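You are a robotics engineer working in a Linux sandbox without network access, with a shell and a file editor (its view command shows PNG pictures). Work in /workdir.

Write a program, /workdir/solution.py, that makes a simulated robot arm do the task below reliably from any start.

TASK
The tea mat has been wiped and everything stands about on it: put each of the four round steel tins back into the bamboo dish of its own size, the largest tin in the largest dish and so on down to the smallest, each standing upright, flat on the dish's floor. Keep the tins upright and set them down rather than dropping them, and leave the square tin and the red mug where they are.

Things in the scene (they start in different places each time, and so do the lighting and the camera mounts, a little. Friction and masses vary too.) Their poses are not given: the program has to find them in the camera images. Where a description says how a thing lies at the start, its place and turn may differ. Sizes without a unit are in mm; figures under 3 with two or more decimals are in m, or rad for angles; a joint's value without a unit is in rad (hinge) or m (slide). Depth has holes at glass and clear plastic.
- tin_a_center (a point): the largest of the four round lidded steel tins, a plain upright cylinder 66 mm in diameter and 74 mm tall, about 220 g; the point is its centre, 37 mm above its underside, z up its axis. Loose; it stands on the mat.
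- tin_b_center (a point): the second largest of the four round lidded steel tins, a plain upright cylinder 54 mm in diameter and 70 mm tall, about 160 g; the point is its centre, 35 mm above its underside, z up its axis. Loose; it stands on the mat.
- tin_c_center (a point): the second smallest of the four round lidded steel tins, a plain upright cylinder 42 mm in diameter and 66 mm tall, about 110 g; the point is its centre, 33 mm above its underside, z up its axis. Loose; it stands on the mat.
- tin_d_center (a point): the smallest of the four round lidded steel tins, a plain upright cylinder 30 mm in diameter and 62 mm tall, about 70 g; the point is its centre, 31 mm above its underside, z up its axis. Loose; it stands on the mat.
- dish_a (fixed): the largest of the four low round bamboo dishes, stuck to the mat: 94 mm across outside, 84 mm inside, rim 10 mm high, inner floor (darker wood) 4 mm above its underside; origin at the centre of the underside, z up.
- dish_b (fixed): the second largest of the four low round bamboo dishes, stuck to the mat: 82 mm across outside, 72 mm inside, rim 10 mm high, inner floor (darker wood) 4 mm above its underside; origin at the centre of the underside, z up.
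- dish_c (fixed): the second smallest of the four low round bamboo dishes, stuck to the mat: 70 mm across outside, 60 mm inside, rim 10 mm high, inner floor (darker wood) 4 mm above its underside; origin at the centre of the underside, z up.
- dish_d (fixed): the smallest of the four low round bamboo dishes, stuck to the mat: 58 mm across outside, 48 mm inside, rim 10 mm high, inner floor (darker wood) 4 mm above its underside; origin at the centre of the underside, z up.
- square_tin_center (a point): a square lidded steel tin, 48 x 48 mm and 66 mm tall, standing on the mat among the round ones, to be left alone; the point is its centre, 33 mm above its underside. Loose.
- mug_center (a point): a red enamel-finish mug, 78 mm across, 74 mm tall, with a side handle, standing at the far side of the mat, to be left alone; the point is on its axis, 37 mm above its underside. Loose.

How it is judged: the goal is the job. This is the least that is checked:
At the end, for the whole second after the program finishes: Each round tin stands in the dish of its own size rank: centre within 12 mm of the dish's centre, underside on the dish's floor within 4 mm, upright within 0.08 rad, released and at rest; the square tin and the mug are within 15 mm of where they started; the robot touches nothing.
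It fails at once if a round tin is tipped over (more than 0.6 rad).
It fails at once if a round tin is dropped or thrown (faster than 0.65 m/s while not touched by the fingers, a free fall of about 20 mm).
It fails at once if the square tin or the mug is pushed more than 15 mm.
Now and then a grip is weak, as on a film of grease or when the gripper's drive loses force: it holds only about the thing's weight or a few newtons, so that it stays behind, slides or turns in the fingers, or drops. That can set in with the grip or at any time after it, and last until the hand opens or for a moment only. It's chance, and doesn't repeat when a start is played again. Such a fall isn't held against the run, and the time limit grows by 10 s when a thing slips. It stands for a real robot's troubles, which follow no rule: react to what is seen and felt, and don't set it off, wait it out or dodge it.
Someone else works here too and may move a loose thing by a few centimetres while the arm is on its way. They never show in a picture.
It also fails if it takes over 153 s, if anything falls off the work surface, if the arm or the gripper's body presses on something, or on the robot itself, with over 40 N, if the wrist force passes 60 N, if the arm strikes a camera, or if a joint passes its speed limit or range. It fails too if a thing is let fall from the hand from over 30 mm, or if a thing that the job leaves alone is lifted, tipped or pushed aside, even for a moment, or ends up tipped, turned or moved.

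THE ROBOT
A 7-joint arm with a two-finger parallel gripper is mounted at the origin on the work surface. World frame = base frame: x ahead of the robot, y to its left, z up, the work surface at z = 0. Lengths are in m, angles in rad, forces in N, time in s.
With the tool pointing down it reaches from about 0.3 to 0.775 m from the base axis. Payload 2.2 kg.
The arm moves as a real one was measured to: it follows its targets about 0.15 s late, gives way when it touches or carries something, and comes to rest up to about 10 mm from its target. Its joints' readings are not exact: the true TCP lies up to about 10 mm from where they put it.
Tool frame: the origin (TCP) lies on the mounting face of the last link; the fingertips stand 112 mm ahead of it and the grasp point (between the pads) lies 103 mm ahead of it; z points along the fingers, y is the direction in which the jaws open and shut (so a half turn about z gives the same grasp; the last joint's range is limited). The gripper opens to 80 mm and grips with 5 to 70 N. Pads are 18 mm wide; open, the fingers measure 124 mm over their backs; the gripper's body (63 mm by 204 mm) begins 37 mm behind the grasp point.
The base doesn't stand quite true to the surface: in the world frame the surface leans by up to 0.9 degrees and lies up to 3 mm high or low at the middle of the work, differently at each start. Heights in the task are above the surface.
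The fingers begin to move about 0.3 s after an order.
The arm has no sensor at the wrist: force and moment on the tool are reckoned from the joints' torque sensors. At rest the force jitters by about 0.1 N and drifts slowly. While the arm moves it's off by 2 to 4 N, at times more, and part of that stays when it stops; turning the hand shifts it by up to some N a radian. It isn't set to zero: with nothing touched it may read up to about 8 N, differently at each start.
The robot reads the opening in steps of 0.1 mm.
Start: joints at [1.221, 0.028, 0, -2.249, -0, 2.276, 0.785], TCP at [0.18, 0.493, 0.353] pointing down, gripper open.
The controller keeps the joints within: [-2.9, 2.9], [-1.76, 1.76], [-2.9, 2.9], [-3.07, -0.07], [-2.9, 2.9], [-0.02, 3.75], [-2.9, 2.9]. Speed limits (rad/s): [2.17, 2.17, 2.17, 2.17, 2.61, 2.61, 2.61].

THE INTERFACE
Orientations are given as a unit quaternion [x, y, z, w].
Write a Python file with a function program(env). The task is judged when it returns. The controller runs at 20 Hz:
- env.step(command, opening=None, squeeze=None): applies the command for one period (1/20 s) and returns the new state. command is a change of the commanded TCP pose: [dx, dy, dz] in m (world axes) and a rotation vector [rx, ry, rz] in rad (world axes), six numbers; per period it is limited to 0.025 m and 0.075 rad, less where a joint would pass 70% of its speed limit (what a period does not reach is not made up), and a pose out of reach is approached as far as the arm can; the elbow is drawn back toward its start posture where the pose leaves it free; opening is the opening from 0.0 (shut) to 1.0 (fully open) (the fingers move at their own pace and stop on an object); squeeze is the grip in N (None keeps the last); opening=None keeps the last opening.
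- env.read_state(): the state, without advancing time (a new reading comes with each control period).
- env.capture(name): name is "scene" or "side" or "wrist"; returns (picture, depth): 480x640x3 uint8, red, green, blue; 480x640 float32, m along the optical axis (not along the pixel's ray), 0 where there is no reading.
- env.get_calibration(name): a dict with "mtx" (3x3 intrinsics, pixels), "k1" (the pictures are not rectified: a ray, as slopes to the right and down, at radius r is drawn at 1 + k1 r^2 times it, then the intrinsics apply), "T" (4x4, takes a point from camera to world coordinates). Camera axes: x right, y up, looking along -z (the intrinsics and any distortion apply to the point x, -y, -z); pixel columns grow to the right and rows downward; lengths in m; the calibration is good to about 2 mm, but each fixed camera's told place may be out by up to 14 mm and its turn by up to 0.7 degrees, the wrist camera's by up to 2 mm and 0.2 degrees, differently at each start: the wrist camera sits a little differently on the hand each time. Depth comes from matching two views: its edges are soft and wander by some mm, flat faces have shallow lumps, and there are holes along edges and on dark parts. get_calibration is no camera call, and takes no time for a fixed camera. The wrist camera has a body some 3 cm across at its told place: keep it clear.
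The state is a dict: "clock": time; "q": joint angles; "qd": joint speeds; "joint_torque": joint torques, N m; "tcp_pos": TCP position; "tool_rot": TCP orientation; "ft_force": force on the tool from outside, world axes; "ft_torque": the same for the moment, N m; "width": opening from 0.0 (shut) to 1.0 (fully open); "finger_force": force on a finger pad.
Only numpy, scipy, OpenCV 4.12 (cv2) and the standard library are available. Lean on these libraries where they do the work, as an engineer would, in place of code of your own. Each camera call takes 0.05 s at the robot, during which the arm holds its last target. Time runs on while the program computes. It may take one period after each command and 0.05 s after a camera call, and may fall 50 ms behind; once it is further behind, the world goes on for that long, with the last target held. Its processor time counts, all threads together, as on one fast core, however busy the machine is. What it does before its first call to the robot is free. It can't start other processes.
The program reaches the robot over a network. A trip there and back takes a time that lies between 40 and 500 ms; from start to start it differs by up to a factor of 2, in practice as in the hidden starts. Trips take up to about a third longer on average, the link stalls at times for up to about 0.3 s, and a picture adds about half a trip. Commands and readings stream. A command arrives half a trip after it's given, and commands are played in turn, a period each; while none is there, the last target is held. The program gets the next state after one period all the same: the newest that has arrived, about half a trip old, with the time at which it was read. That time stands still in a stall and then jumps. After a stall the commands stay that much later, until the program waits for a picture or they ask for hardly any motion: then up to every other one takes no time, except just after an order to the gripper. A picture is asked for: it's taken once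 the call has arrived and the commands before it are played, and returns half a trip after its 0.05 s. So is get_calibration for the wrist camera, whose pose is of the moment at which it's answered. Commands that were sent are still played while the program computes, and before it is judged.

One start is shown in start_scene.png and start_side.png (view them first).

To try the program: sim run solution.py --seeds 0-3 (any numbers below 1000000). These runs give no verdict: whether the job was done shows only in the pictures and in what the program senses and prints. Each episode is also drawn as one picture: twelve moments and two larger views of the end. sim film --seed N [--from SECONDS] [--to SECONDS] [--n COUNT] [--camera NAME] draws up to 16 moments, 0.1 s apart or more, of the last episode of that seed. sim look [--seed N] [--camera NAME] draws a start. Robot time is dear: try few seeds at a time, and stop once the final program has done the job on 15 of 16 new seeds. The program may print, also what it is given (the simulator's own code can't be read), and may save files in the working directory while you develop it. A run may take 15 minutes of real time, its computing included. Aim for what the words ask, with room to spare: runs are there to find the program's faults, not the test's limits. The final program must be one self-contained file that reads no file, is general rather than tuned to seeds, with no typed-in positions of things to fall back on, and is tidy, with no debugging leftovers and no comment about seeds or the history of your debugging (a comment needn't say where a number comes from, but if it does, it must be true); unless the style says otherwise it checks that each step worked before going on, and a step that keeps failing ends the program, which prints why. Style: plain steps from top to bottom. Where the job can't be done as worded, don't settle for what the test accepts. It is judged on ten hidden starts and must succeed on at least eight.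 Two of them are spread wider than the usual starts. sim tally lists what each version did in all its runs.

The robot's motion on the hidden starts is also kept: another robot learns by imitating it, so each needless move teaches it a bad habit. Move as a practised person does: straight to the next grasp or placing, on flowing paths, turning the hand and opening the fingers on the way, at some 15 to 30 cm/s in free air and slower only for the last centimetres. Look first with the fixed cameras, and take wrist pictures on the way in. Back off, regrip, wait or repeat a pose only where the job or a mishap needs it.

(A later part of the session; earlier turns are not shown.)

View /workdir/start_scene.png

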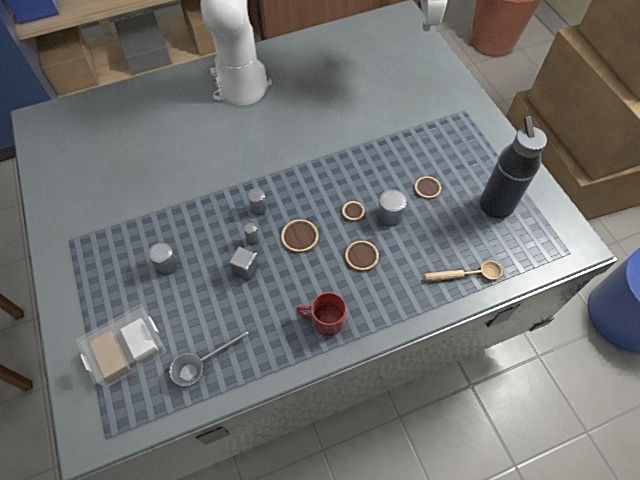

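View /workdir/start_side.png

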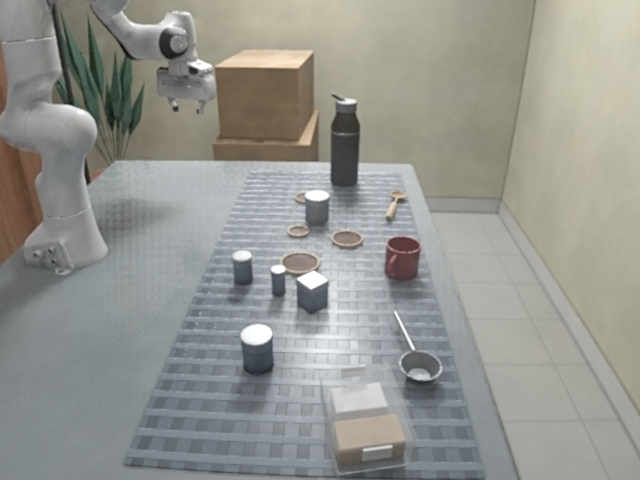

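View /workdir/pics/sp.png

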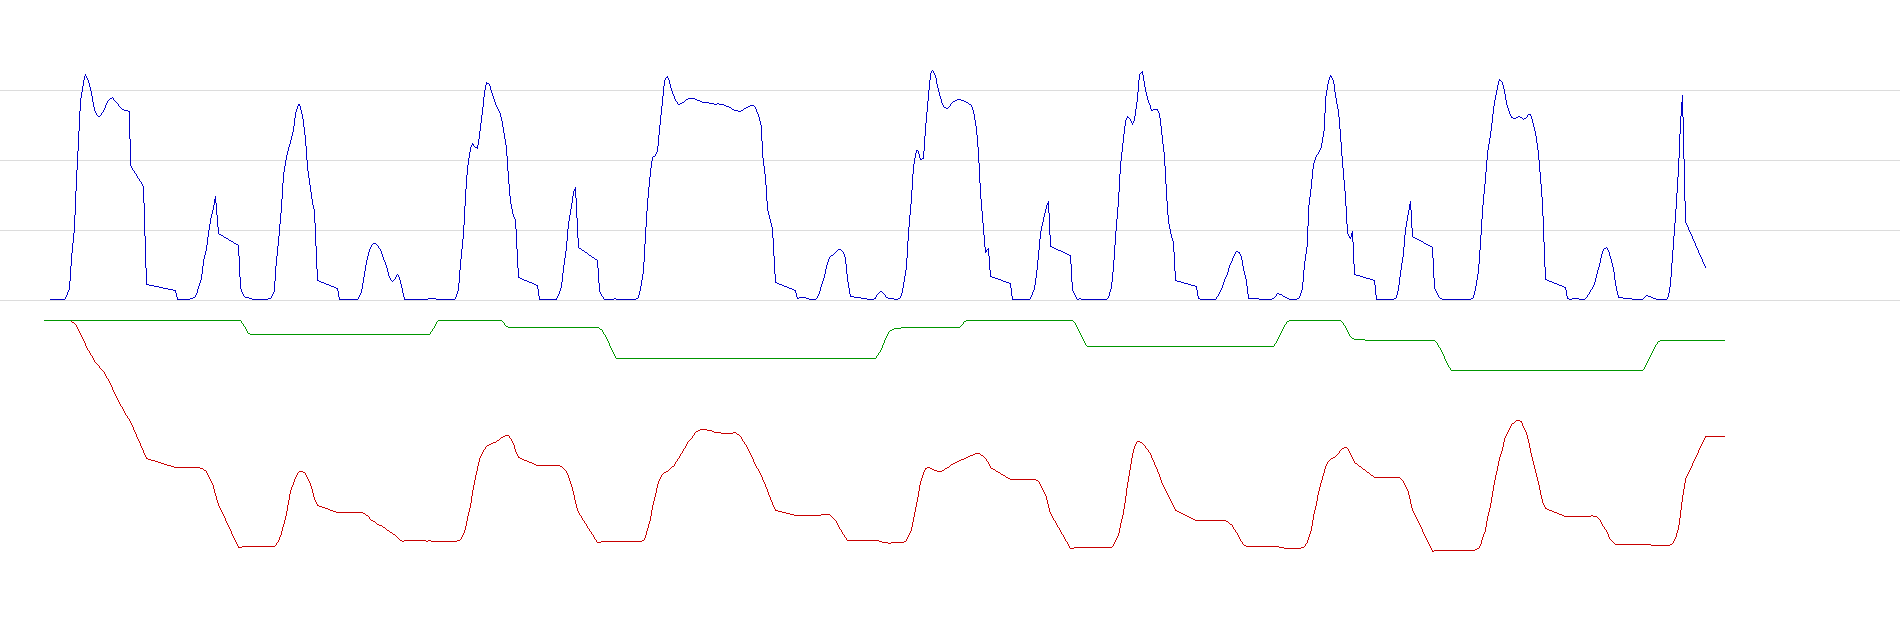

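```bash
cd /workdir && cat -n solution.py | sed -n 1,470p
```

```bash
cd /workdir && cat -n solution.py | sed -n 470,960p
```

```bash
cd /workdir && cat rec.txt; echo ------; cat inj.txt; sim tally
```

```text
     1	"""Put each of the four round tins into the bamboo dish of its size.
     2	
     3	The scene camera maps the mat. Then, for each tin: move over it, look with the wrist camera,
     4	grasp it, carry it over its dish, look again, set it down by touch and let go.
     5	Lengths are in metres. Positions of the hand are those of the grasp point between the pads.
     6	"""
     7	import itertools
     8	from collections import namedtuple
     9	
    10	import cv2
    11	import numpy as np
    12	from scipy.optimize import least_squares, linear_sum_assignment
    13	from scipy.spatial.transform import Rotation
    14	
    15	# The things. A lid's size is the diameter of a circle of the same area.
    16	Size = namedtuple("Size", "diameter height")
    17	TINS = {"a": Size(0.066, 0.074), "b": Size(0.054, 0.070),
    18	        "c": Size(0.042, 0.066), "d": Size(0.030, 0.062)}
    19	SQUARE_SIDE = 0.048
    20	LIDS = {**TINS, "square": Size(SQUARE_SIDE * 2 / np.sqrt(np.pi), 0.066)}
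    21	FOOTPRINT = {**{name: size.diameter for name, size in TINS.items()}, "square": SQUARE_SIDE * np.sqrt(2)}
    22	SOFT_EDGE = 0.003            # the depth's soft edge adds to a lid on the camera's side
    23	LID_BEVEL = 0.0015           # a lid's flat top is this much narrower than the tin
    24	DISHES = {"a": 0.094, "b": 0.082, "c": 0.070, "d": 0.058}
    25	RIM_WIDTH, RIM_HEIGHT, FLOOR_HEIGHT = 0.005, 0.010, 0.004
    26	MUG_HEIGHT = 0.074
    27	
    28	# The robot.
    29	PERIOD = 0.05
    30	REACH = (0.28, 0.80)
    31	TCP_TO_GRASP = np.array([0.0, 0.0, 0.103])
    32	FULL_OPENING = 0.080
    33	SQUEEZE = 35.0
    34	YAW_RANGE = (-1.7, 2.6)      # about the direction from the base, within the last joint's range
    35	MOST_SAG = np.array([0.006, 0.006, 0.006, 0.03, 0.03, 0.03])
    36	# Shoulder, elbow and wrist joint, which move the hand in the arm's upright plane.
    37	LINKS = np.array([0.333j, 0.0825 + 0.316j, -0.0825 + 0.384j])       # outward + upward * j
    38	JOINT_FRICTION = np.array([0.8, 0.7, 0.75])
    39	JOINT_STIFFNESS = np.diag([30.0, 25.0, 25.0])
    40	HAND_STIFFNESS = np.diag([750.0, 750.0, 15.0])                      # outward, upward, pitch
    41	
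    42	# The motion.
    43	FREE_SPEED, LIFT_SPEED, NEAR_SPEED, TOUCH_SPEED, TURN_SPEED = 0.28, 0.20, 0.14, 0.04, 1.1
    44	SMOOTHING = 8                # periods over which starts, stops and corners are rounded
    45	LOOK_HEIGHT = 0.112          # of the open hand above the mat, for the picture of a tin
    46	CARRY_HEIGHT = 0.050         # of a held tin's underside, where nothing stands in the way
    47	HOVER_HEIGHT = 0.030         # of a held tin's underside, for the picture of its dish
    48	ARCH = 0.025                 # a move passes this much higher than it ends
    49	SIDE_MARGIN, TOP_MARGIN = 0.045, 0.030
    50	MAT_DOUBT = 0.015            # the mat may lie this high until the wrist camera has seen it
    51	MOVED = 0.016                # a tin found this far from its mapped place has been moved
    52	TALL = 0.100                 # anything higher is no tin
    53	TRIES = 4
    54	
    55	UP = np.array([0.0, 0.0, 1.0])
    56	Lid = namedtuple("Lid", "name centre axis diameter height")
    57	Outline = namedtuple("Outline", "centroid diameter centre span")
    58	
    59	
    60	class Mishap(Exception):
    61	    """A step did not work; the tin is not in the hand and can be tried again."""
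    62	
    63	
    64	class GiveUp(Exception):
    65	    """A step keeps failing; the program ends."""
    66	
    67	
    68	def distance(a, b):
    69	    """Distance seen from above."""
    70	    return np.linalg.norm(np.asarray(a)[..., :2] - np.asarray(b)[..., :2], axis=-1)
    71	
    72	
    73	def turn_between(a, b):
    74	    """The smallest rotation that takes direction a to direction b."""
    75	    return Rotation.align_vectors([b], [a])[0]
    76	
    77	
    78	# ---------------------------------------------------------------- seeing
    79	
    80	class Plane:
    81	    """A roughly level plane z = a x + b y + c."""
    82	
    83	    def __init__(self, a, b, c):
    84	        self.slope, self.offset = np.array([a, b]), c
    85	        self.normal = np.array([-a, -b, 1.0]) / np.sqrt(a * a + b * b + 1.0)
    86	
    87	    def z(self, xy):
    88	        return np.asarray(xy)[..., :2] @ self.slope + self.offset
    89	
    90	    def above(self, xy, height):
    91	        return np.array([xy[0], xy[1], self.z(xy) + height])
    92	
    93	    @classmethod
    94	    def fit(cls, points):
    95	        """Fit to the greater part of the points, leaving out those that stand off it."""
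    96	        points = points.astype(float)
    97	        terms = np.c_[points[:, :2], np.ones(len(points))]
    98	        error = np.abs(points[:, 2] - np.median(points[:, 2]))
    99	        for _ in range(8):
   100	            keep = error <= np.percentile(error, 60)
   101	            solution = np.linalg.lstsq(terms[keep], points[keep, 2], rcond=None)[0]
   102	            error = np.abs(terms @ solution - points[:, 2])
   103	        return cls(*solution)
   104	
   105	
   106	class Camera:
   107	    def __init__(self, env, name, stride):
   108	        self.env, self.name, self.stride = env, name, stride
   109	        calibration = env.get_calibration(name)
   110	        self.pose = np.asarray(calibration["T"])
   111	        rows, columns = np.mgrid[0:480:stride, 0:640:stride]
   112	        pixels = np.stack([columns, rows], -1).reshape(-1, 1, 2).astype(np.float32)
   113	        slopes = cv2.undistortPoints(pixels, np.asarray(calibration["mtx"]),
   114	                                     np.array([calibration["k1"], 0.0, 0.0, 0.0]))[:, 0]
   115	        self.rays = np.c_[slopes[:, 0], -slopes[:, 1], -np.ones(len(slopes))].astype(np.float32)
   116	
   117	    def capture(self):
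   118	        picture, depth = self.env.capture(self.name)
   119	        return picture[::self.stride, ::self.stride], depth[::self.stride, ::self.stride]
   120	
   121	    def look(self):
   122	        return View(*self.capture(), self.rays, self.pose)
   123	
   124	
   125	class View:
   126	    """One picture as points in the world, each with its height above the mat and its colour."""
   127	
   128	    def __init__(self, picture, depth, rays, pose):
   129	        self.origin, self.picture, self.depth = pose[:3, 3], picture, depth
   130	        self.rays = rays @ pose[:3, :3].T.astype(np.float32)
   131	        points = self.rays * depth.reshape(-1, 1) + self.origin.astype(np.float32)
   132	        radius = np.hypot(points[:, 0], points[:, 1])
   133	        near = np.flatnonzero((depth.ravel() > 0) & (points[:, 0] > 0.2) & (points[:, 2] > -0.06)
   134	                              & (radius < REACH[1] + 0.15))
   135	        self.pixels, self.points, radius = near, points[near], radius[near]
   136	        ground = np.flatnonzero((self.points[:, 2] < 0.045) & (radius > REACH[0]) & (radius < REACH[1]))
   137	        if len(ground) < 500:
   138	            raise GiveUp("the camera does not see the mat")
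   139	        ground = ground[::len(ground) // 2000 + 1]
   140	        self.mat = Plane.fit(self.points[ground])
   141	        self.height = self.points[:, 2] - self.mat.z(self.points)
   142	        red, green, blue = cv2.split(picture.astype(np.float32))
   143	        self.redness = ((red > 1.3 * green + 5.0) & (green - blue < 0.25 * (red - green))).astype(np.uint8)
   144	        self.red = self.redness.ravel()[near] > 0
   145	        warmth = (red - blue).ravel()[near]
   146	        self.warmth = warmth - np.median(warmth[ground])
   147	
   148	    def meet(self, rays, plane, height=0.0):
   149	        """Where rays meet a plane, seen from above: steadier than the points' own depth."""
   150	        drop = plane.z(self.origin) + height - self.origin[2]
   151	        return self.origin[:2] + rays[:, :2] * (drop / (rays[:, 2] - rays[:, :2] @ plane.slope))[:, None]
   152	
   153	
   154	def patches(index, xy, cell=0.003):
   155	    """Split the indexed points into the solid patches that they form seen from above."""
   156	    if len(index) == 0:
   157	        return []
   158	    cells = tuple(((xy - xy.min(0)) / cell).astype(int).T + 3)
   159	    grid = np.zeros((cells[0].max() + 4, cells[1].max() + 4), np.uint8)
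   160	    grid[cells] = 1
   161	    for operation in (cv2.MORPH_CLOSE, cv2.MORPH_OPEN):
   162	        grid = cv2.morphologyEx(grid, operation, np.ones((3, 3), np.uint8))
   163	    count, labels = cv2.connectedComponents(grid)
   164	    labels = labels[cells]
   165	    return [index[labels == k] for k in range(1, count) if np.sum(labels == k) >= 25]
   166	
   167	
   168	def outline(xy):
   169	    """Centroid, diameter by area, and the enclosing circle of the points' convex hull."""
   170	    hull = cv2.convexHull((1000 * xy).astype(np.float32))
   171	    moments = cv2.moments(hull)
   172	    area = max(moments["m00"], 1e-6)
   173	    centre, radius = cv2.minEnclosingCircle(hull)
   174	    return Outline(np.array([moments["m10"], moments["m01"]]) / area / 1000,
   175	                   np.sqrt(4 * area / np.pi) / 1000, np.array(centre) / 1000, 2 * radius / 1000)
   176	
   177	
   178	def lids_from_afar(view):
   179	    """The tops of the things that are about as tall as a tin, in a scene picture."""
   180	    index = np.flatnonzero((view.height > 0.046) & (view.height < TALL))
   181	    lids = []
   182	    for patch in patches(index, view.points[index, :2]):
   183	        height = np.percentile(view.height[patch], 75)
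   184	        if view.height[patch].max() > TALL - 0.005 or view.red[patch].mean() > 0.3:
   185	            continue
   186	        top = view.points[patch[view.height[patch] > height - 0.014]]
   187	        shape = outline(view.meet(top - view.origin, view.mat, height))
   188	        if shape.diameter > 0.018 and np.linalg.norm(shape.centroid) < REACH[1]:
   189	            lids.append(Lid(None, view.mat.above(shape.centroid, height), UP, shape.diameter, height))
   190	    return lids
   191	
   192	
   193	def squareness(view, lid):
   194	    """How much better the picture's edges round a lid fit the square tin than the round one of like size."""
   195	    toward = (lid.centre - view.origin) / np.linalg.norm(lid.centre - view.origin)
   196	    index = np.flatnonzero(view.rays @ toward > np.cos(0.035) * np.linalg.norm(view.rays, axis=1))
   197	    light = np.log(view.picture.astype(np.float32) + 20.0)
   198	    slopes = [cv2.Sobel(light, -1, *order).reshape(-1, 3)[index] for order in ((1, 0), (0, 1))]
   199	    edges = np.sqrt(np.hypot(*slopes).max(1))
   200	    shifts = np.linspace(-0.006, 0.006, 7)
   201	    offsets = (view.meet(view.rays[index], view.mat, lid.height) - lid.centre[:2]) @ [1, 1j]
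   202	    offsets = (offsets - (shifts[:, None] + 1j * shifts).reshape(-1, 1)).astype(np.complex64)
   203	    turned = offsets * np.exp(1j * np.arange(10, dtype=np.float32) * np.pi / 20)[:, None, None]
   204	
   205	    def fit(off_outline):
   206	        weights = np.maximum(1.0 - np.abs(off_outline) / 0.0027, 0.0)
   207	        return np.max(weights @ edges / weights.sum(-1))
   208	
   209	    return (fit(np.maximum(np.abs(turned.real), np.abs(turned.imag)) - SQUARE_SIDE / 2)
   210	            / fit(np.abs(offsets) - TINS["b"].diameter / 2))
   211	
   212	
   213	def match_rims(xy, values, cell):
   214	    """On a grid seen from above: for each dish, how well a rim of high values fits; and the grid's places."""
   215	    corner = xy.min(0)
   216	    cells = np.round((xy - corner) / cell).astype(int)
   217	    shape = cells.max(0) + 1
   218	    flat = np.ravel_multi_index(cells.T, shape)
   219	    total, count = (cv2.GaussianBlur(np.bincount(flat, w, shape.prod()).reshape(shape).astype(np.float32), (3, 3), 0)
   220	                    for w in (values, None))
   221	    picture = total / np.maximum(count, 0.1)
   222	    steps = np.arange(-round(0.056 / cell), round(0.056 / cell) + 1) * cell
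   223	    scores = []
   224	    for diameter in DISHES.values():
   225	        outside = np.hypot(*np.meshgrid(steps, steps)) - diameter / 2
   226	        rim, mat = (np.exp(-((outside - middle) / 0.003) ** 2) for middle in (-RIM_WIDTH / 2, RIM_WIDTH))
   227	        scores.append(cv2.filter2D(picture, -1, rim / rim.sum() - mat / mat.sum(), borderType=cv2.BORDER_CONSTANT))
   228	    return np.array(scores), corner + cell * np.moveaxis(np.indices(shape), 0, -1)
   229	
   230	
   231	def dishes_from_afar(view):
   232	    """The places of the four dishes, by name, from the warm colour of their rims in a scene picture."""
   233	    low = (view.height < 0.025) & ~view.red
   234	    scores, places = match_rims(view.meet(view.points[low] - view.origin, view.mat, RIM_HEIGHT), view.warmth[low], 0.0025)
   235	    best = scores.max(0) * (np.linalg.norm(places, axis=-1) < REACH[1])
   236	    centres, fits = [], []
   237	    for _ in DISHES:
   238	        peak = np.unravel_index(np.argmax(best), best.shape)
   239	        if best[peak] < 10.0:
   240	            raise Mishap(f"the scene camera shows only {len(centres)} dishes")
   241	        away = distance(places, places[peak])
   242	        centres.append(places[peak])
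   243	        fits.append(scores[:, away < 0.004].max(1) / best[peak])
   244	        best[away < DISHES["d"]] = 0.0
   245	    return {name: centres[k] for name, k in zip(DISHES, linear_sum_assignment(np.transpose(fits), maximize=True)[1])}
   246	
   247	
   248	def clutter_from_afar(view, hand):
   249	    """The mug, the clear plastic box and the tall things, as posts [x, y, radius, height]."""
   250	    mug = cv2.morphologyEx(view.redness, cv2.MORPH_OPEN, np.ones((3, 3), np.uint8))
   251	    clear_plastic = cv2.erode((view.depth == 0).astype(np.uint8), np.ones((9, 9), np.uint8))
   252	    xy = np.vstack([view.meet(view.rays[mug.ravel() > 0], view.mat, MUG_HEIGHT - 0.01),
   253	                    view.meet(view.rays[clear_plastic.ravel() > 0], view.mat, MUG_HEIGHT / 2)])
   254	    cells = np.unique(np.round(xy[np.linalg.norm(xy, axis=1) < REACH[1] + 0.1] / 0.012), axis=0) * 0.012
   255	    posts = [[*cell, 0.004, MUG_HEIGHT] for cell in cells]
   256	    index = np.flatnonzero((view.height > TALL) & (distance(view.points, hand) > 0.2))
   257	    for patch in patches(index, view.points[index, :2], cell=0.005):
   258	        xy = view.points[patch, :2] - view.origin[:2]
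   259	        along = xy.mean(0) / np.linalg.norm(xy.mean(0))
   260	        across = np.array([-along[1], along[0]])
   261	        left, right = np.percentile(xy @ across, [1, 99])
   262	        radius = (right - left) / 2
   263	        centre = view.origin[:2] + along * (np.percentile(xy @ along, 2) + radius) + across * (left + right) / 2
   264	        posts.append([*centre, radius + 0.004, view.height[patch].max() + 0.02])
   265	    return np.reshape(posts, (-1, 4))
   266	
   267	
   268	def lids_from_close(view):
   269	    """The lids in a wrist picture; those that it does not show whole have no name."""
   270	    hand = np.zeros(view.depth.shape, np.uint8)
   271	    hand.flat[view.pixels[view.height > TALL]] = 1
   272	    at_edge = cv2.dilate(hand, np.ones((11, 11), np.uint8), borderType=cv2.BORDER_CONSTANT, borderValue=1)
   273	    index = np.flatnonzero((view.height > 0.046) & (view.height < TALL))
   274	    lids = []
   275	    for patch in patches(index, view.points[index, :2]):
   276	        top = patch[view.height[patch] > np.percentile(view.height[patch], 75) - 0.012]
   277	        if len(top) < 100 or view.red[top].mean() > 0.3:
   278	            continue
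   279	        plane = Plane.fit(view.points[top[::len(top) // 500 + 1]])
   280	        top = patch[np.abs(view.points[patch, 2] - plane.z(view.points[patch])) < 0.003]
   281	        top = max(patches(top, view.points[top, :2], cell=0.0015), key=len, default=[])
   282	        if len(top) < 100 or plane.normal[2] < 0.85:
   283	            continue
   284	        shape = outline(view.meet(view.points[top] - view.origin, plane))
   285	        ray = plane.above(shape.centroid, 0.0) - view.origin
   286	        xy = shape.centroid + SOFT_EDGE * ray[:2] / abs(ray[2])
   287	        diameter, height = shape.diameter + LID_BEVEL, plane.z(xy) - view.mat.z(xy)
   288	        roundness = shape.diameter / shape.span
   289	        whole = roundness > 0.93 or not at_edge.flat[view.pixels[top]].any()
   290	        name = name_of_lid(diameter, height, roundness) if whole else None
   291	        lids.append(Lid(name, plane.above(xy, 0.0), plane.normal, diameter, height))
   292	    return lids
   293	
   294	
   295	def name_of_lid(diameter, height, roundness):
   296	    name = min(TINS, key=lambda n: abs(TINS[n].diameter - diameter))
   297	    if name == "b" and roundness < 0.9:
   298	        name = "square"
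   299	    size = LIDS[name]
   300	    most_raised = 0.004 if name == "square" else RIM_HEIGHT + 0.006
   301	    fits = abs(diameter - size.diameter) < 0.005 and -0.003 < height - size.height < most_raised
   302	    return name if fits and roundness > (0.79 if name == "square" else 0.86) else None
   303	
   304	
   305	def dish_from_close(view, near):
   306	    """The dish at about this place in a wrist picture, by its raised rim: its name and the centre of its floor."""
   307	    index = np.flatnonzero((distance(view.points, near) < 0.09) & (view.height < RIM_HEIGHT + 0.004))
   308	    if len(index) < 500:
   309	        return None, None
   310	    xy, height = view.points[index, :2].astype(float), view.height[index]
   311	    on_rim = height > RIM_HEIGHT - 0.002
   312	    scores, places = match_rims(xy, on_rim, 0.002)
   313	    scores *= distance(places, near) < 0.045
   314	    size, *peak = np.unravel_index(np.argmax(scores), scores.shape)
   315	    if scores.max() < 0.15:
   316	        return None, None
   317	    centre, radius = places[tuple(peak)], (list(DISHES.values())[size] - RIM_WIDTH) / 2
   318	    rim = xy[on_rim & (np.abs(distance(xy, centre) - radius) < 0.006)]
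   319	    *centre, radius = least_squares(lambda c: distance(rim, c) - c[2], [*centre, radius],
   320	                                    loss="soft_l1", f_scale=0.003, x_scale=0.01).x
   321	    name = min(DISHES, key=lambda n: abs(DISHES[n] - RIM_WIDTH - 2 * radius))
   322	    floor = height[~on_rim & (distance(xy, centre) < radius - RIM_WIDTH)]
   323	    if len(floor) < 30 or np.median(floor) < FLOOR_HEIGHT / 2:
   324	        return None, None
   325	    return name, view.mat.above(centre, np.median(floor))
   326	
   327	
   328	def tin_in_hand(view, name, point, rotation):
   329	    """The centre of the held tin's underside and its upward axis, both in the hand's frame."""
   330	    radius, height = TINS[name].diameter / 2, TINS[name].height
   331	    cloud = view.points[(view.height > RIM_HEIGHT + 0.006) & (distance(view.points, point) < 0.08)]
   332	    cloud = rotation.apply(cloud[::4] - point, inverse=True)
   333	    cloud = cloud[(np.abs(cloud[:, 1]) < radius - 0.003) & (np.abs(cloud[:, 0]) < radius + 0.018)
   334	                  & (cloud[:, 2] < height)]
   335	    if len(cloud) < 60:
   336	        return None
   337	    cloud = cloud[::len(cloud) // 500 + 1]
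   338	
   339	    def misfit(pose):
   340	        offset = cloud - pose[:3]
   341	        down = offset @ [np.sin(pose[3]), 0.0, np.cos(pose[3])]
   342	        return np.maximum(np.sqrt(np.sum(offset ** 2, axis=1) - down ** 2 + 1e-12) - radius, -down)
   343	
   344	    fit = least_squares(misfit, [0.0, 0.0, np.percentile(cloud[:, 2], 15), 0.0], loss="soft_l1",
   345	                        f_scale=0.0005, x_scale=[0.01, 0.01, 0.01, 0.3], max_nfev=30)
   346	    if np.median(np.abs(fit.fun)) > 0.002:
   347	        return None
   348	    down = np.array([np.sin(fit.x[3]), 0.0, np.cos(fit.x[3])])
   349	    return fit.x[:3] + height * down, -down
   350	
   351	
   352	class Map:
   353	    """Where the things stand. It starts from the scene camera and is moved to agree with the arm."""
   354	
   355	    def __init__(self, view, hand):
   356	        lids = lids_from_afar(view)
   357	        if len(lids) < len(LIDS):
   358	            raise Mishap(f"the scene camera shows only {len(lids)} tins")
   359	        misfit = [[((lid.diameter + LID_BEVEL - size.diameter) / 0.003) ** 2
   360	                   + ((lid.height - size.height) / 0.0015) ** 2 for lid in lids] for size in LIDS.values()]
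   361	        lids = {name: lids[k] for name, k in zip(LIDS, linear_sum_assignment(misfit)[1])}
   362	        lids["b"], lids["square"] = sorted((lids["b"], lids["square"]), key=lambda lid: squareness(view, lid))
   363	        self.tins = {name: lid.centre[:2] for name, lid in lids.items()}
   364	        self.dishes = dishes_from_afar(view)
   365	        self.clutter = clutter_from_afar(view, hand)
   366	        self.mat = Plane(0.0, 0.0, MAT_DOUBT)
   367	        self.shift, self.aligned = np.zeros(2), False
   368	        self.placed = set()
   369	
   370	    def align(self, change):
   371	        """Move the whole map by what the wrist camera found it to be out."""
   372	        self.shift, self.aligned = self.shift + change, True
   373	        self.clutter[:, :2] += change
   374	        for places in (self.tins, self.dishes):
   375	            for name in places:
   376	                places[name] = places[name] + change
   377	
   378	    def put(self, name, xy):
   379	        self.tins[name] = xy
   380	        if name in self.placed and distance(xy, self.dishes[name]) > MOVED:
   381	            self.placed.remove(name)
   382	
   383	    def update_from_close(self, view, wanted):
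   384	        """Take in a wrist picture, and return the wanted tin's lid if it is seen whole."""
   385	        self.mat = view.mat
   386	        lids = lids_from_close(view)
   387	        whole = {lid.name: lid for lid in lids if lid.name is not None}
   388	        for name, lid in whole.items():
   389	            swap_if_mistaken(self.tins, name, lid.centre)
   390	        changes = [lid.centre[:2] - self.tins[name] for name, lid in whole.items()]
   391	        changes = [c for c in changes if np.linalg.norm(c) < (MOVED if self.aligned else 0.03)]
   392	        if changes:
   393	            self.align(np.median(changes, axis=0))
   394	        for name, lid in whole.items():
   395	            self.put(name, lid.centre[:2])
   396	        if wanted not in whole:
   397	            posts = self.obstacles(but=wanted)
   398	            strays = [lid.centre[:2] for lid in lids if np.all(distance(posts, lid.centre) > posts[:, 2] + 0.015)]
   399	            if strays:
   400	                self.put(wanted, min(strays, key=lambda xy: distance(xy, self.tins[wanted])))
   401	        return whole.get(wanted)
   402	
   403	    def update_from_afar(self, view, held=None):
   404	        """Follow the tins that have moved in a scene picture, and return the names that it shows."""
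   405	        seen, strays = set(), []
   406	        for lid in lids_from_afar(view):
   407	            xy = lid.centre[:2] + self.shift
   408	            nearest = min(self.tins, key=lambda n: distance(self.tins[n], xy))
   409	            if distance(self.tins[nearest], xy) < MOVED:
   410	                seen.add(nearest)
   411	            else:
   412	                overlaps = distance(self.tins[nearest], xy) < FOOTPRINT[nearest] / 2 + 0.008
   413	                strays.append((lid, xy, [nearest] if overlaps else list(TINS)))
   414	        for lid, xy, names in strays:
   415	            names = [n for n in names if n not in seen | {held} and lid.height > LIDS[n].height - 0.006
   416	                     and abs(lid.diameter + LID_BEVEL - LIDS[n].diameter) < 0.008]
   417	            if names:
   418	                name = min(names, key=lambda n: distance(self.tins[n], xy))
   419	                self.put(name, xy)
   420	                seen.add(name)
   421	        return seen
   422	
   423	    def obstacles(self, but=None):
   424	        """Posts [x, y, radius, height] that the hand has to miss."""
   425	        tins = [[*xy, FOOTPRINT[name] / 2, LIDS[name].height + FLOOR_HEIGHT * (name in self.placed)]
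   426	                for name, xy in self.tins.items() if name != but]
   427	        return np.vstack([tins, self.clutter])
   428	
   429	
   430	def swap_if_mistaken(places, name, xy):
   431	    """The thing called name was seen at xy; if the map has another there, it had the two mixed up."""
   432	    other = min(places, key=lambda n: distance(places[n], xy))
   433	    if distance(places[other], xy) < 0.025:
   434	        places[name], places[other] = places[other], places[name]
   435	
   436	
   437	# ---------------------------------------------------------------- moving
   438	# A pose is [x, y, z, yaw, lean about x, lean about y] of the hand, which points down.
   439	
   440	def rotation_of(pose):
   441	    return Rotation.from_rotvec([pose[4], pose[5], 0.0]) * Rotation.from_euler("xz", [np.pi, pose[3]])
   442	
   443	
   444	def lean_of(axis):
   445	    """The lean that takes the vertical to this upward axis."""
   446	    return turn_between(UP, axis).as_rotvec()[:2]
   447	
   448	
   449	def raised(pose, height):
   450	    return pose + [0.0, 0.0, height, 0.0, 0.0, 0.0]
   451	
   452	
   453	class Arm:
   454	    def __init__(self, env):
   455	        self.env = env
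   456	        asked = env.read_state()["clock"]
   457	        self.camera = Camera(env, "wrist", stride=2)
   458	        self.state = env.read_state()
   459	        self.lag = int(np.clip((self.state["clock"] - asked + 0.25) / PERIOD, 7, 15))
   460	        self.mount = np.linalg.inv(self.flange()) @ self.camera.pose
   461	        self.plan = np.array([0.0, 0.0, 0.0, self.state["q"][0], 0.0, 0.0])
   462	        self.plan = self.measured()
   463	        self.trim = np.zeros(6)         # added to the plan to make up for the arm's sag and friction
   464	        self.sliding = np.zeros(3)      # the way each joint last moved, from -1 to 1
   465	        self.lead = np.zeros(3)
   466	        self.sent = self.state["tcp_pos"], Rotation.from_quat(self.state["tool_rot"])
   467	        self.opening = FULL_OPENING
   468	
   469	    def flange(self):
   470	        pose = np.eye(4)
```

```text
   470	        pose = np.eye(4)
   471	        pose[:3, :3] = Rotation.from_quat(self.state["tool_rot"]).as_matrix()
   472	        pose[:3, 3] = self.state["tcp_pos"]
   473	        return pose
   474	
   475	    def measured(self):
   476	        flange = self.flange()
   477	        lean = lean_of(-flange[:3, 2])
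   478	        ahead = Rotation.from_rotvec([*lean, 0.0]).apply(flange[:3, 0], inverse=True)
   479	        turn = (np.arctan2(ahead[1], ahead[0]) - self.plan[3] + np.pi) % (2 * np.pi) - np.pi
   480	        return np.r_[flange[:3, 3] + flange[:3, :3] @ TCP_TO_GRASP, self.plan[3] + turn, lean]
   481	
   482	    def gap(self):
   483	        return self.state["width"] * FULL_OPENING
   484	
   485	    def push(self):
   486	        return self.state["ft_force"][2]
   487	
   488	    def friction_lead(self, change):
   489	        """How far the target has to run ahead of the hand to overcome the joints' friction."""
   490	        q, tcp = self.state["q"], self.state["tcp_pos"]
   491	        x, y = self.plan[:2] / np.linalg.norm(self.plan[:2])
   492	        in_plane = np.array([[x, y, 0, 0, 0, 0], [0, 0, 1, 0, 0, 0], [0, 0, 0, 0, -y, x]])
   493	        to_grasp = np.array([[1, 0, -TCP_TO_GRASP[2]], [0, 1, 0], [0, 0, 1]])
   494	        joints = np.cumsum(LINKS * np.exp(-1j * np.array([0.0, q[1], q[1] - q[3]])))
   495	        levers = np.hypot(tcp[0], tcp[1]) + 1j * tcp[2] - joints
   496	        jacobian = np.array([levers.imag, -levers.real, np.ones(3)])
   497	        turns = np.linalg.solve(to_grasp @ jacobian, in_plane @ change)
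   498	        turns[1] = -turns[0]            # the elbow comes to rest against its friction as the shoulder does
   499	        self.sliding = np.clip(self.sliding + turns / 0.006, -1.0, 1.0)
   500	        stiffness = jacobian.T @ HAND_STIFFNESS @ jacobian + JOINT_STIFFNESS
   501	        lead = to_grasp @ jacobian @ np.linalg.solve(stiffness, JOINT_FRICTION * self.sliding)
   502	        self.lead += 0.6 * (lead - self.lead)
   503	        return self.lead @ in_plane
   504	
   505	    def step(self, pose=None):
   506	        """One period toward this pose, or of holding still."""
   507	        pose = self.plan if pose is None else pose
   508	        target = pose + self.trim + self.friction_lead(pose - self.plan)
   509	        self.plan = pose
   510	        rotation = rotation_of(target)
   511	        position = target[:3] - rotation.apply(TCP_TO_GRASP)
   512	        command = np.r_[position - self.sent[0], (rotation * self.sent[1].inv()).as_rotvec()]
   513	        self.sent = position, rotation
   514	        self.state = self.env.step(command, self.opening / FULL_OPENING, SQUEEZE)
   515	
   516	    def follow(self, poses, speeds, alarm=None, opening=None, open_at=0.5):
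   517	        """Flow through the poses with rounded corners, ordering the opening at that share of the time.
   518	
   519	        Brakes and returns False if alarm() comes true.
   520	        """
   521	        poses = np.vstack([self.plan, poses])
   522	        legs = np.diff(poses, axis=0)
   523	        times = np.r_[0.0, np.cumsum(np.maximum(np.linalg.norm(legs[:, :3], axis=1) / speeds,
   524	                                                np.linalg.norm(legs[:, 3:], axis=1) / TURN_SPEED) + 1e-6)]
   525	        window = np.hanning(SMOOTHING + 2)[1:-1]
   526	        ticks = np.arange(2 - SMOOTHING, np.ceil(times[-1] / PERIOD) + SMOOTHING) * PERIOD
   527	        path = np.array([np.convolve(np.interp(ticks, times, column), window / window.sum(), "valid")
   528	                         for column in poses.T]).T
   529	        for k, pose in enumerate(path):
   530	            if opening is not None and k >= open_at * len(path):
   531	                self.opening = opening
   532	            velocity = pose - self.plan
   533	            self.step(pose)
   534	            if alarm is not None and alarm():
   535	                for share in (0.75, 0.5, 0.25):
   536	                    self.step(self.plan + share * velocity)
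   537	                return False
   538	        return True
   539	
   540	    def drop_trim(self):
   541	        """Sag differs from place to place; any trim beyond it is motion that the controller cut short."""
   542	        sag = np.clip(self.trim, -MOST_SAG, MOST_SAG)
   543	        self.plan, self.trim = self.plan + sag, self.trim - sag
   544	
   545	    def travel(self, goal, parts, things, least_height, but=None, **options):
   546	        """Move to the goal over whatever stands in the way."""
   547	        self.drop_trim()
   548	        return self.follow(*route(self.plan, goal, parts, things.obstacles(but), things.mat, least_height), **options)
   549	
   550	    def wait_until(self, done, seconds):
   551	        self.state = self.env.read_state()
   552	        for _ in range(round(seconds / PERIOD)):
   553	            if done():
   554	                return True
   555	            self.step()
   556	        return done()
   557	
   558	    def set_opening(self, opening):
   559	        self.opening = opening
   560	        self.step()
   561	
   562	    def rise_to(self, z):
   563	        if z > self.plan[2]:
   564	            self.follow([np.r_[self.plan[:2], z, self.plan[3:]]], FREE_SPEED)
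   565	
   566	    def view(self):
   567	        """A wrist picture, placed by the arm's pose."""
   568	        picture, depth = self.camera.capture()
   569	        self.state = self.env.read_state()
   570	        return View(picture, depth, self.camera.rays, self.flange() @ self.mount)
   571	
   572	    def look(self):
   573	        """A wrist picture at the end of a move in free air; the plan goes on from where the hand is."""
   574	        for _ in range(2):
   575	            self.step()
   576	        view = self.view()
   577	        here = self.measured()
   578	        self.trim += self.plan - here
   579	        self.plan = here
   580	        return view
   581	
   582	
   583	def hand_parts(opening, held=None):
   584	    """Rounded boxes: centre ahead, half length, half width, rounding, underside above the grasp point."""
   585	    parts = [[0.0, 0.011, opening / 2 + 0.022, 0.0, -0.009],    # fingers
   586	             [0.0, 0.032, 0.102, 0.0, 0.037],                   # gripper body
   587	             [0.07, 0.035, 0.03, 0.0, 0.060],                   # wrist camera
   588	             [0.0, 0.0, 0.0, 0.06, 0.095]]                      # wrist
   589	    if held is not None:
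   590	        parts.append([0.0, 0.0, 0.0, TINS[held].diameter / 2, -grasp_height(held)])
   591	    return np.array(parts)
   592	
   593	
   594	def side_gaps(xy, yaw, parts, posts):
   595	    """Gaps seen from above, for each place of the hand, each of its parts and each post."""
   596	    offset = posts[None, :, :2] - xy[:, None, :]
   597	    cos, sin = np.cos(yaw)[:, None], np.sin(yaw)[:, None]
   598	    ahead = (offset[..., 0] * cos + offset[..., 1] * sin)[:, None, :]
   599	    aside = (offset[..., 1] * cos - offset[..., 0] * sin)[:, None, :]
   600	    centre, length, width, rounding = parts.T[:4, None, :, None]
   601	    return np.hypot(np.maximum(np.abs(ahead - centre) - length, 0.0),
   602	                    np.maximum(np.abs(aside) - width, 0.0)) - rounding - posts[:, 2]
   603	
   604	
   605	def room_at(xy, height, yaws, parts, posts):
   606	    """For each yaw, the least room between the hand and the posts."""
   607	    over = height + parts[:, 4, None] - posts[:, 3]
   608	    gaps = side_gaps(np.tile(xy[:2], (len(yaws), 1)), yaws, parts, posts)
   609	    return np.maximum(gaps, 2 * over).min(axis=(1, 2))
   610	
   611	
   612	def best_yaw(xy, height, present, parts, posts, lean=UP):
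   613	    """A yaw that leaves room and needs little turning; a leaning tin is taken across its lean."""
   614	    outward = np.arctan2(xy[1], xy[0])
   615	    yaws = outward + np.arange(*YAW_RANGE, 0.08)
   616	    tight = np.maximum(0.025 - room_at(xy, height, yaws, parts, posts), 0.0)
   617	    askew = lean[1] * np.cos(yaws) - lean[0] * np.sin(yaws)
   618	    cost = (tight / 0.01) ** 2 + 0.3 * (yaws - outward) ** 2 + 0.4 * (yaws - present) ** 2 + (askew / 0.06) ** 2
   619	    return yaws[np.argmin(cost)]
   620	
   621	
   622	def route(start, goal, parts, posts, mat, least_height):
   623	    """Poses and speeds for a straight move seen from above, arched like a taut string over the posts."""
   624	    shares = np.linspace(0.0, 1.0, 25)
   625	    poses = start + shares[:, None] * (goal - start)
   626	    gaps = side_gaps(poses[:, :2], poses[:, 3], parts, posts)
   627	    margin = np.clip(np.minimum(gaps[0], gaps[-1]) - 0.003, 0.018, SIDE_MARGIN)
   628	    needed = np.where(gaps < margin, posts[:, 3] + TOP_MARGIN - parts[:, 4, None], least_height)
   629	    poses[:, 2] = mat.z(poses) + np.maximum(needed.max(axis=(1, 2)), least_height)
   630	    poses[0, 2], poses[-1, 2] = max(poses[0, 2], start[2]), max(poses[-1, 2], goal[2] + ARCH)
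   631	    corners = [0]
   632	    while corners[-1] < len(shares) - 1:
   633	        k = corners[-1]
   634	        corners.append(k + 1 + np.argmax((poses[k + 1:, 2] - poses[k, 2]) / (shares[k + 1:] - shares[k])))
   635	    speeds = np.r_[LIFT_SPEED, np.full(len(corners) - 1, FREE_SPEED), NEAR_SPEED, TOUCH_SPEED]
   636	    return np.vstack([poses[corners], raised(goal, 0.006), goal]), speeds
   637	
   638	
   639	# ---------------------------------------------------------------- the steps of the job
   640	
   641	def grasp_height(name):
   642	    """Above the tin's underside: well below the lid, yet with the gripper's body over the other tins."""
   643	    return max(TINS[name].height - 0.022, 0.048)
   644	
   645	
   646	def opening_for(name):
   647	    return min(TINS[name].diameter + 0.030, FULL_OPENING)
   648	
   649	
   650	def map_the_mat(scene, arm):
   651	    for _ in range(TRIES):
   652	        try:
   653	            return Map(scene.look(), arm.plan)
   654	        except Mishap as mishap:
   655	            reason = mishap
   656	    raise GiveUp(reason)
   657	
   658	
   659	def next_tin(arm, things):
   660	    """The first tin of the order that makes the shortest way."""
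   661	    def way(order):
   662	        ends = [arm.plan] + [things.dishes[name] for name in order]
   663	        return sum(distance(end, things.tins[name]) for end, name in zip(ends, order))
   664	
   665	    return min(itertools.permutations(sorted(set(TINS) - things.placed)), key=way)[0]
   666	
   667	
   668	def search_for(arm, scene, things, name):
   669	    """Find a tin that is not under the hand; if the arm hides it, draw the arm back."""
   670	    if name in things.update_from_afar(scene.look()):
   671	        return
   672	    xy = arm.plan[:2] * (REACH[0] + 0.07) / np.linalg.norm(arm.plan[:2])
   673	    back = np.r_[things.mat.above(xy, 0.2), np.arctan2(xy[1], xy[0]), 0.0, 0.0]
   674	    arm.travel(back, hand_parts(FULL_OPENING), things, LOOK_HEIGHT)
   675	    if things.update_from_close(arm.look(), name) is None and name not in things.update_from_afar(scene.look()):
   676	        raise GiveUp(f"tin {name} is nowhere to be seen upright; it may have tipped over")
   677	
   678	
   679	def reach_over(arm, scene, things, name):
   680	    """Bring the open hand over the tin. Returns its lid as the wrist camera sees it, and the picture."""
   681	    parts, height, lean = hand_parts(opening_for(name)), grasp_height(name), UP
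   682	    for _ in range(TRIES):
   683	        xy = things.tins[name]
   684	        yaw = best_yaw(xy, height, arm.plan[3], parts, things.obstacles(but=name), lean)
   685	        goal = np.r_[things.mat.above(xy, LOOK_HEIGHT), yaw, lean_of(things.mat.normal)]
   686	        arm.travel(goal, hand_parts(FULL_OPENING), things, LOOK_HEIGHT, opening=opening_for(name))
   687	        view = arm.look()
   688	        lid = things.update_from_close(view, name)
   689	        if lid is None:
   690	            if distance(things.tins[name], xy) < MOVED:
   691	                search_for(arm, scene, things, name)
   692	            continue
   693	        lean = turn_between(things.mat.normal, UP).apply(lid.axis)
   694	        posts = things.obstacles(but=name)
   695	        better = best_yaw(lid.centre, height, arm.plan[3], parts, posts, lean)
   696	        room, better_room = room_at(lid.centre, height, np.array([arm.plan[3], better]), parts, posts)
   697	        askew = abs(rotation_of(arm.plan).apply([0.0, 1.0, 0.0]) @ lid.axis)
   698	        if distance(lid.centre, arm.plan) < 0.04 and askew < 0.1 and room > min(0.008, better_room - 0.004):
   699	            return lid, view
   700	    raise GiveUp(f"could not line up with tin {name}; it may have tipped over")
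   701	
   702	
   703	def stands_in_dish(view, name, lid):
   704	    underside = lid.centre - TINS[name].height * lid.axis
   705	    dish, floor = dish_from_close(view, underside)
   706	    return dish == name and is_seated(underside, lid.axis, floor, view.mat)
   707	
   708	
   709	def is_seated(underside, axis, floor, mat):
   710	    return distance(underside, floor) < 0.008 and abs(underside[2] - floor[2]) < 0.003 and axis @ mat.normal > np.cos(0.06)
   711	
   712	
   713	def has_lost(arm, name):
   714	    return arm.gap() < TINS[name].diameter - 0.006
   715	
   716	
   717	def check_held(arm, name):
   718	    if has_lost(arm, name):
   719	        raise Mishap(f"tin {name} slipped out of the fingers")
   720	
   721	
   722	def grips_firmly(arm):
   723	    return arm.state["finger_force"] > 0.8 * SQUEEZE
   724	
   725	
   726	def open_fingers(arm, name):
   727	    arm.set_opening(opening_for(name))
   728	    if not arm.wait_until(lambda: arm.gap() > TINS[name].diameter + 0.004, 2.0):
   729	        raise GiveUp("the gripper does not open")
   730	
   731	
   732	def check_grip(arm, name):
   733	    """Wait for the fingers to close, and see that they have the tin between them."""
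   734	    touching = arm.wait_until(lambda: arm.state["finger_force"] > 2.0 or has_lost(arm, name), 1.6)
   735	    if not touching or abs(arm.gap() - TINS[name].diameter) > 0.004 or arm.measured()[2] > arm.plan[2] + 0.008:
   736	        raise Mishap(f"the fingers did not close on tin {name}")
   737	
   738	
   739	def grasp(arm, scene, things, name, lid):
   740	    """Go down round the tin and grip it."""
   741	    if not arm.wait_until(lambda: arm.gap() > opening_for(name) - 0.010, 1.5):
   742	        raise GiveUp("the gripper does not open")
   743	    point = lid.centre - (TINS[name].height - grasp_height(name)) * lid.axis
   744	    goal = np.r_[point, arm.plan[3], lean_of(things.mat.normal)]
   745	    lined_up = np.r_[point[:2], min(arm.plan[2], lid.centre[2] + 0.028), goal[3:]]
   746	    free = arm.push()
   747	    if not arm.follow([lined_up, goal], NEAR_SPEED, alarm=lambda: arm.push() > free + 9.0, opening=0.0, open_at=0.85):
   748	        arm.set_opening(opening_for(name))
   749	        arm.rise_to(lined_up[2])
   750	        raise Mishap(f"the fingers met something on the way down to tin {name}")
   751	    things.update_from_afar(scene.look(), held=name)     # while the fingers close
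   752	    check_grip(arm, name)
   753	
   754	
   755	def carry(arm, things, name, alarm=lambda: False):
   756	    """Bring the held tin over its dish. Returns False if alarm() stopped the move."""
   757	    xy, height = things.dishes[name], grasp_height(name)
   758	    yaw = best_yaw(xy, height + FLOOR_HEIGHT, arm.plan[3], hand_parts(opening_for(name)), things.obstacles(but=name))
   759	    goal = np.r_[things.mat.above(xy, height + HOVER_HEIGHT), yaw, lean_of(things.mat.normal)]
   760	    arrived = arm.travel(goal, hand_parts(TINS[name].diameter, held=name), things, height + CARRY_HEIGHT, but=name,
   761	                         alarm=lambda: has_lost(arm, name) or alarm())
   762	    if not arrived:
   763	        arm.wait_until(lambda: has_lost(arm, name), arm.lag * PERIOD)
   764	    check_held(arm, name)
   765	    return arrived
   766	
   767	
   768	def lift_and_carry(arm, things, name):
   769	    """Carry the tin off; if the grip is felt to weaken during the lift, put it back and grip anew."""
   770	    arm.drop_trim()
   771	    grip = arm.plan
   772	    for _ in range(TRIES):
   773	        if carry(arm, things, name, alarm=lambda: not grips_firmly(arm) and distance(arm.plan, grip) < 0.005):
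   774	            return
   775	        if grips_firmly(arm):
   776	            continue
   777	        print(f"the grip on tin {name} went weak; gripping anew")
   778	        lower(arm, name, [raised(grip, 0.008), grip], [NEAR_SPEED, TOUCH_SPEED])
   779	        open_fingers(arm, name)
   780	        arm.set_opening(0.0)
   781	        check_grip(arm, name)
   782	    raise GiveUp(f"the grip on tin {name} keeps failing")
   783	
   784	
   785	def lower(arm, name, poses, speeds):
   786	    """Go down with the tin, stopping early if it bears on something."""
   787	    free = arm.push()
   788	    arm.follow(poses, speeds, alarm=lambda: arm.push() > free + 8.0 or has_lost(arm, name))
   789	    check_held(arm, name)
   790	
   791	
   792	def touch_down(arm, name, goal):
   793	    """Lower the tin over the rim and onto the floor. True if it is felt to stop at the floor's height."""
   794	    free = arm.push()
   795	    over_rim = raised(goal, max(RIM_HEIGHT + 0.004, arm.plan[2] - goal[2] - 0.006))
   796	    clear = raised(arm.plan, max(over_rim[2] - arm.plan[2], 0.0))
   797	    lower(arm, name, [clear, over_rim, raised(goal, 0.005), raised(goal, -0.005)], [NEAR_SPEED, 0.08, 0.08, TOUCH_SPEED])
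   798	    for k in range(arm.lag + 8):
   799	        check_held(arm, name)
   800	        z = arm.measured()[2]
   801	        held_up = np.abs(arm.state["qd"][[1, 3]]).max() < 0.015 and z > arm.plan[2] + 0.0025
   802	        if z < goal[2] + 0.003 and (held_up or arm.push() > free + 3.0):
   803	            return True
   804	        if arm.push() > free + 6.0:
   805	            break
   806	        arm.step(raised(arm.plan, -0.0008 if k >= arm.lag else 0.0))
   807	    arm.rise_to(goal[2] + HOVER_HEIGHT)
   808	    return False
   809	
   810	
   811	def set_down(arm, things, name):
   812	    """Look at the held tin and its dish, and stand the one in the middle of the other."""
   813	    for _ in range(TRIES):
   814	        view = arm.look()
   815	        check_held(arm, name)
   816	        things.mat = view.mat
   817	        point, rotation = arm.plan[:3], rotation_of(arm.plan)
   818	        held = tin_in_hand(view, name, point, rotation)
   819	        dish, floor = dish_from_close(view, point)
   820	        if dish is not None:
   821	            swap_if_mistaken(things.dishes, dish, floor)
   822	            things.align(floor[:2] - things.dishes[dish])
   823	        if held is None or dish != name:
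   824	            carry(arm, things, name)
   825	            continue
   826	        underside, axis = held
   827	        if is_seated(point + rotation.apply(underside), rotation.apply(axis), floor, view.mat):
   828	            return
   829	        upright = turn_between(rotation.apply(axis), view.mat.normal) * rotation
   830	        if touch_down(arm, name, np.r_[floor - upright.apply(underside), arm.plan[3], lean_of(upright.apply(-UP))]):
   831	            return
   832	    raise GiveUp(f"tin {name} could not be set down in its dish")
   833	
   834	
   835	def let_go(arm, things, name):
   836	    """Open the fingers, and meanwhile check that the tin stands on the floor of its dish."""
   837	    arm.set_opening(opening_for(name))
   838	    view = arm.view()
   839	    here = arm.measured()
   840	    rotation = rotation_of(here)
   841	    held = tin_in_hand(view, name, here[:3], rotation)
   842	    dish, floor = dish_from_close(view, here)
   843	    things.put(name, here[:2])
   844	    open_fingers(arm, name)
   845	    if held is None or dish != name or not is_seated(here[:3] + rotation.apply(held[0]),
   846	                                                     rotation.apply(held[1]), floor, view.mat):
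   847	        raise Mishap(f"tin {name} was not seen to stand in its dish")
   848	
   849	
   850	def recover(arm, scene, things, name):
   851	    """After a mishap: free the tin if it is between the fingers, and note where it now stands."""
   852	    things.put(name, arm.measured()[:2])
   853	    if not has_lost(arm, name):
   854	        open_fingers(arm, name)
   855	    things.update_from_afar(scene.look())
   856	
   857	
   858	def put_away(arm, scene, things, name):
   859	    for _ in range(TRIES):
   860	        lid, view = reach_over(arm, scene, things, name)
   861	        if stands_in_dish(view, name, lid):
   862	            return
   863	        try:
   864	            grasp(arm, scene, things, name, lid)
   865	            lift_and_carry(arm, things, name)
   866	            set_down(arm, things, name)
   867	            let_go(arm, things, name)
   868	            return
   869	        except Mishap as mishap:
   870	            print(f"{mishap}; trying again")
   871	            recover(arm, scene, things, name)
   872	    raise GiveUp(f"tin {name} failed {TRIES} times")
   873	
   874	
   875	def put_tins_away(env):
   876	    scene = Camera(env, "scene", stride=1)
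   877	    arm = Arm(env)
   878	    things = map_the_mat(scene, arm)
   879	    for _ in range(2 * len(TINS)):
   880	        name = next_tin(arm, things)
   881	        put_away(arm, scene, things, name)
   882	        things.placed.add(name)
   883	        print(f"tin {name} stands in its dish")
   884	        if len(things.placed) == len(TINS):
   885	            arm.rise_to(things.mat.z(arm.plan) + LOOK_HEIGHT + ARCH)
   886	            if things.update_from_close(arm.look(), name) is None:
   887	                things.placed.discard(name)
   888	            things.update_from_afar(scene.look())
   889	        if len(things.placed) == len(TINS):
   890	            return
   891	    raise GiveUp("the tins do not stay in their dishes")
   892	
   893	
   894	def program(env):
   895	    try:
   896	        put_tins_away(env)
   897	        print("done: all four tins stand in their dishes")
   898	    except GiveUp as reason:
   899	        print(f"stopped: {reason}")
```

```text


# ======== development recording (not part of the solution)
import pickle as _pk
_program = program
class _Rec:
    def __init__(s, env): s.env=env; s.steps=[]; s.pics=[]; s.cal={}; s.ev=[]; s.arm=None
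    def read_state(s): return s.env.read_state()
    def get_calibration(s,n): s.cal[n]=s.env.get_calibration(n); return s.cal[n]
    def capture(s,n):
        p=s.env.capture(n); s.pics.append((n,p,s.env.read_state(),len(s.steps))); return p
    def step(s,c,o=None,q=None):
        if _HOOK: c,o,q=_HOOK(s,c,o,q)
        st=s.env.step(c,o,q); s.steps.append((np.array(c),o,st,s.arm.plan.copy(),s.arm.trim.copy())); return st
_HOOK=None
def program(env):
    r=_Rec(env); g=globals(); f=lambda v:np.round(np.asarray(v)*1e3,1).tolist()
    init=Arm.__init__
    def ini(a,e): r.arm=a; init(a,e)
    Arm.__init__=ini
    def wrap(n):
        fn=g[n]
        def w(*a,**k):
            r.ev.append((n,[x for x in a if isinstance(x,str)],len(r.steps),len(r.pics),env.read_state()['clock']))
            th=[x for x in a if isinstance(x,Map)]; nm=[x for x in a if isinstance(x,str)]
            if n=='reach_over': exp=th[0].tins[nm[0]].copy()
            out=fn(*a,**k)
            A=r.arm
            if n=='reach_over': print('%.1f'%A.state['clock'],nm[0],'at',f(out[0].centre),'off',f(out[0].centre[:2]-exp),'yaw %.2f'%A.plan[3],'room',f(room_at(out[0].centre,grasp_height(nm[0]),A.plan[3:4],hand_parts(opening_for(nm[0])),th[0].obstacles(but=nm[0]))))
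            if n=='grasp': print('   grasp err',f((A.measured()-A.plan)),'gap',f(A.gap()))
            if n=='is_seated' : print('   seated?',out,f(a[0]-a[2]),'tilt %.3f'%np.arccos(min(1,a[1]@a[3].normal)),'F %.1f'%A.push())
            if n=='tin_in_hand': print('   held',None if out is None else (f(out[0]),f(out[1][0])))
            return out
        g[n]=w
    for n in 'reach_over grasp carry set_down let_go recover search_for is_seated tin_in_hand'.split(): wrap(n)
    try: _program(r)
    finally:
        key=int(abs(r.cal['scene']['T'][0,3])*1e6); print('key',key,'lag',r.arm.lag,'weak',[(i,round(s[2]['clock'],1),round(s[2]['finger_force'],1)) for i,s in enumerate(r.steps) if i>12 and all(x[1]==0 for x in r.steps[i-12:i+1]) and r.steps[i-1][2]['finger_force']>30>s[2]['finger_force']])
        _pk.dump((r.steps,r.pics,r.cal,r.ev,r.arm.mount),open('data/r_%d.pkl'%key,'wb'))
------
_done=set()
def _HOOK(r,c,o,q):
    e=[x for x in r.ev if x[0]=='carry']
    if e and r.ev[-1][0]=='carry' and len(e)==1:
        k=len(r.steps)-e[-1][2]
        if 12<=k<17: o=min(1.,(TINS[e[-1][1][0]].diameter+.006)/.08)
    return c,o,q
_put=put_away
def put_away(*a):
    _put(*a); raise GiveUp('test over')
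version 1, probe.py: 6 runs, on seeds 0-5; peak wrist force 0 N, highest fall 0 mm, largest shift of a thing to be left alone 0 mm
version 2, probe2.py: 2 runs, on seeds 0-1; peak wrist force 24 N, highest fall 0 mm, largest shift of a thing to be left alone 0 mm
version 3, dev.py: 2 runs, on seeds 0-1; peak wrist force 9 N, highest fall 0 mm, largest shift of a thing to be left alone 0 mm
version 4, dev.py: 2 runs, on seeds 2-3; peak wrist force 8 N, highest fall 0 mm, largest shift of a thing to be left alone 0 mm
version 5, dev.py: 4 runs, on seeds 4-7; peak wrist force 8 N, highest fall 0 mm, largest shift of a thing to be left alone 0 mm
version 6, probe3.py: 30 runs, on seeds 100-129; peak wrist force 0 N, highest fall 0 mm, largest shift of a thing to be left alone 0 mm
version 7, dev.py: 6 runs, on seeds 6-11; peak wrist force 12 N, highest fall 0 mm, largest shift of a thing to be left alone 0 mm
version 8, dev.py: 8 runs, on seeds 12-19; peak wrist force 8 N, highest fall 0 mm, largest shift of a thing to be left alone 0 mm
version 9, inj.py: 6 runs, on seeds 12-17; peak wrist force 6 N, highest fall 67 mm, largest shift of a thing to be left alone 0 mm
The program as it stands hasn't run.
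```

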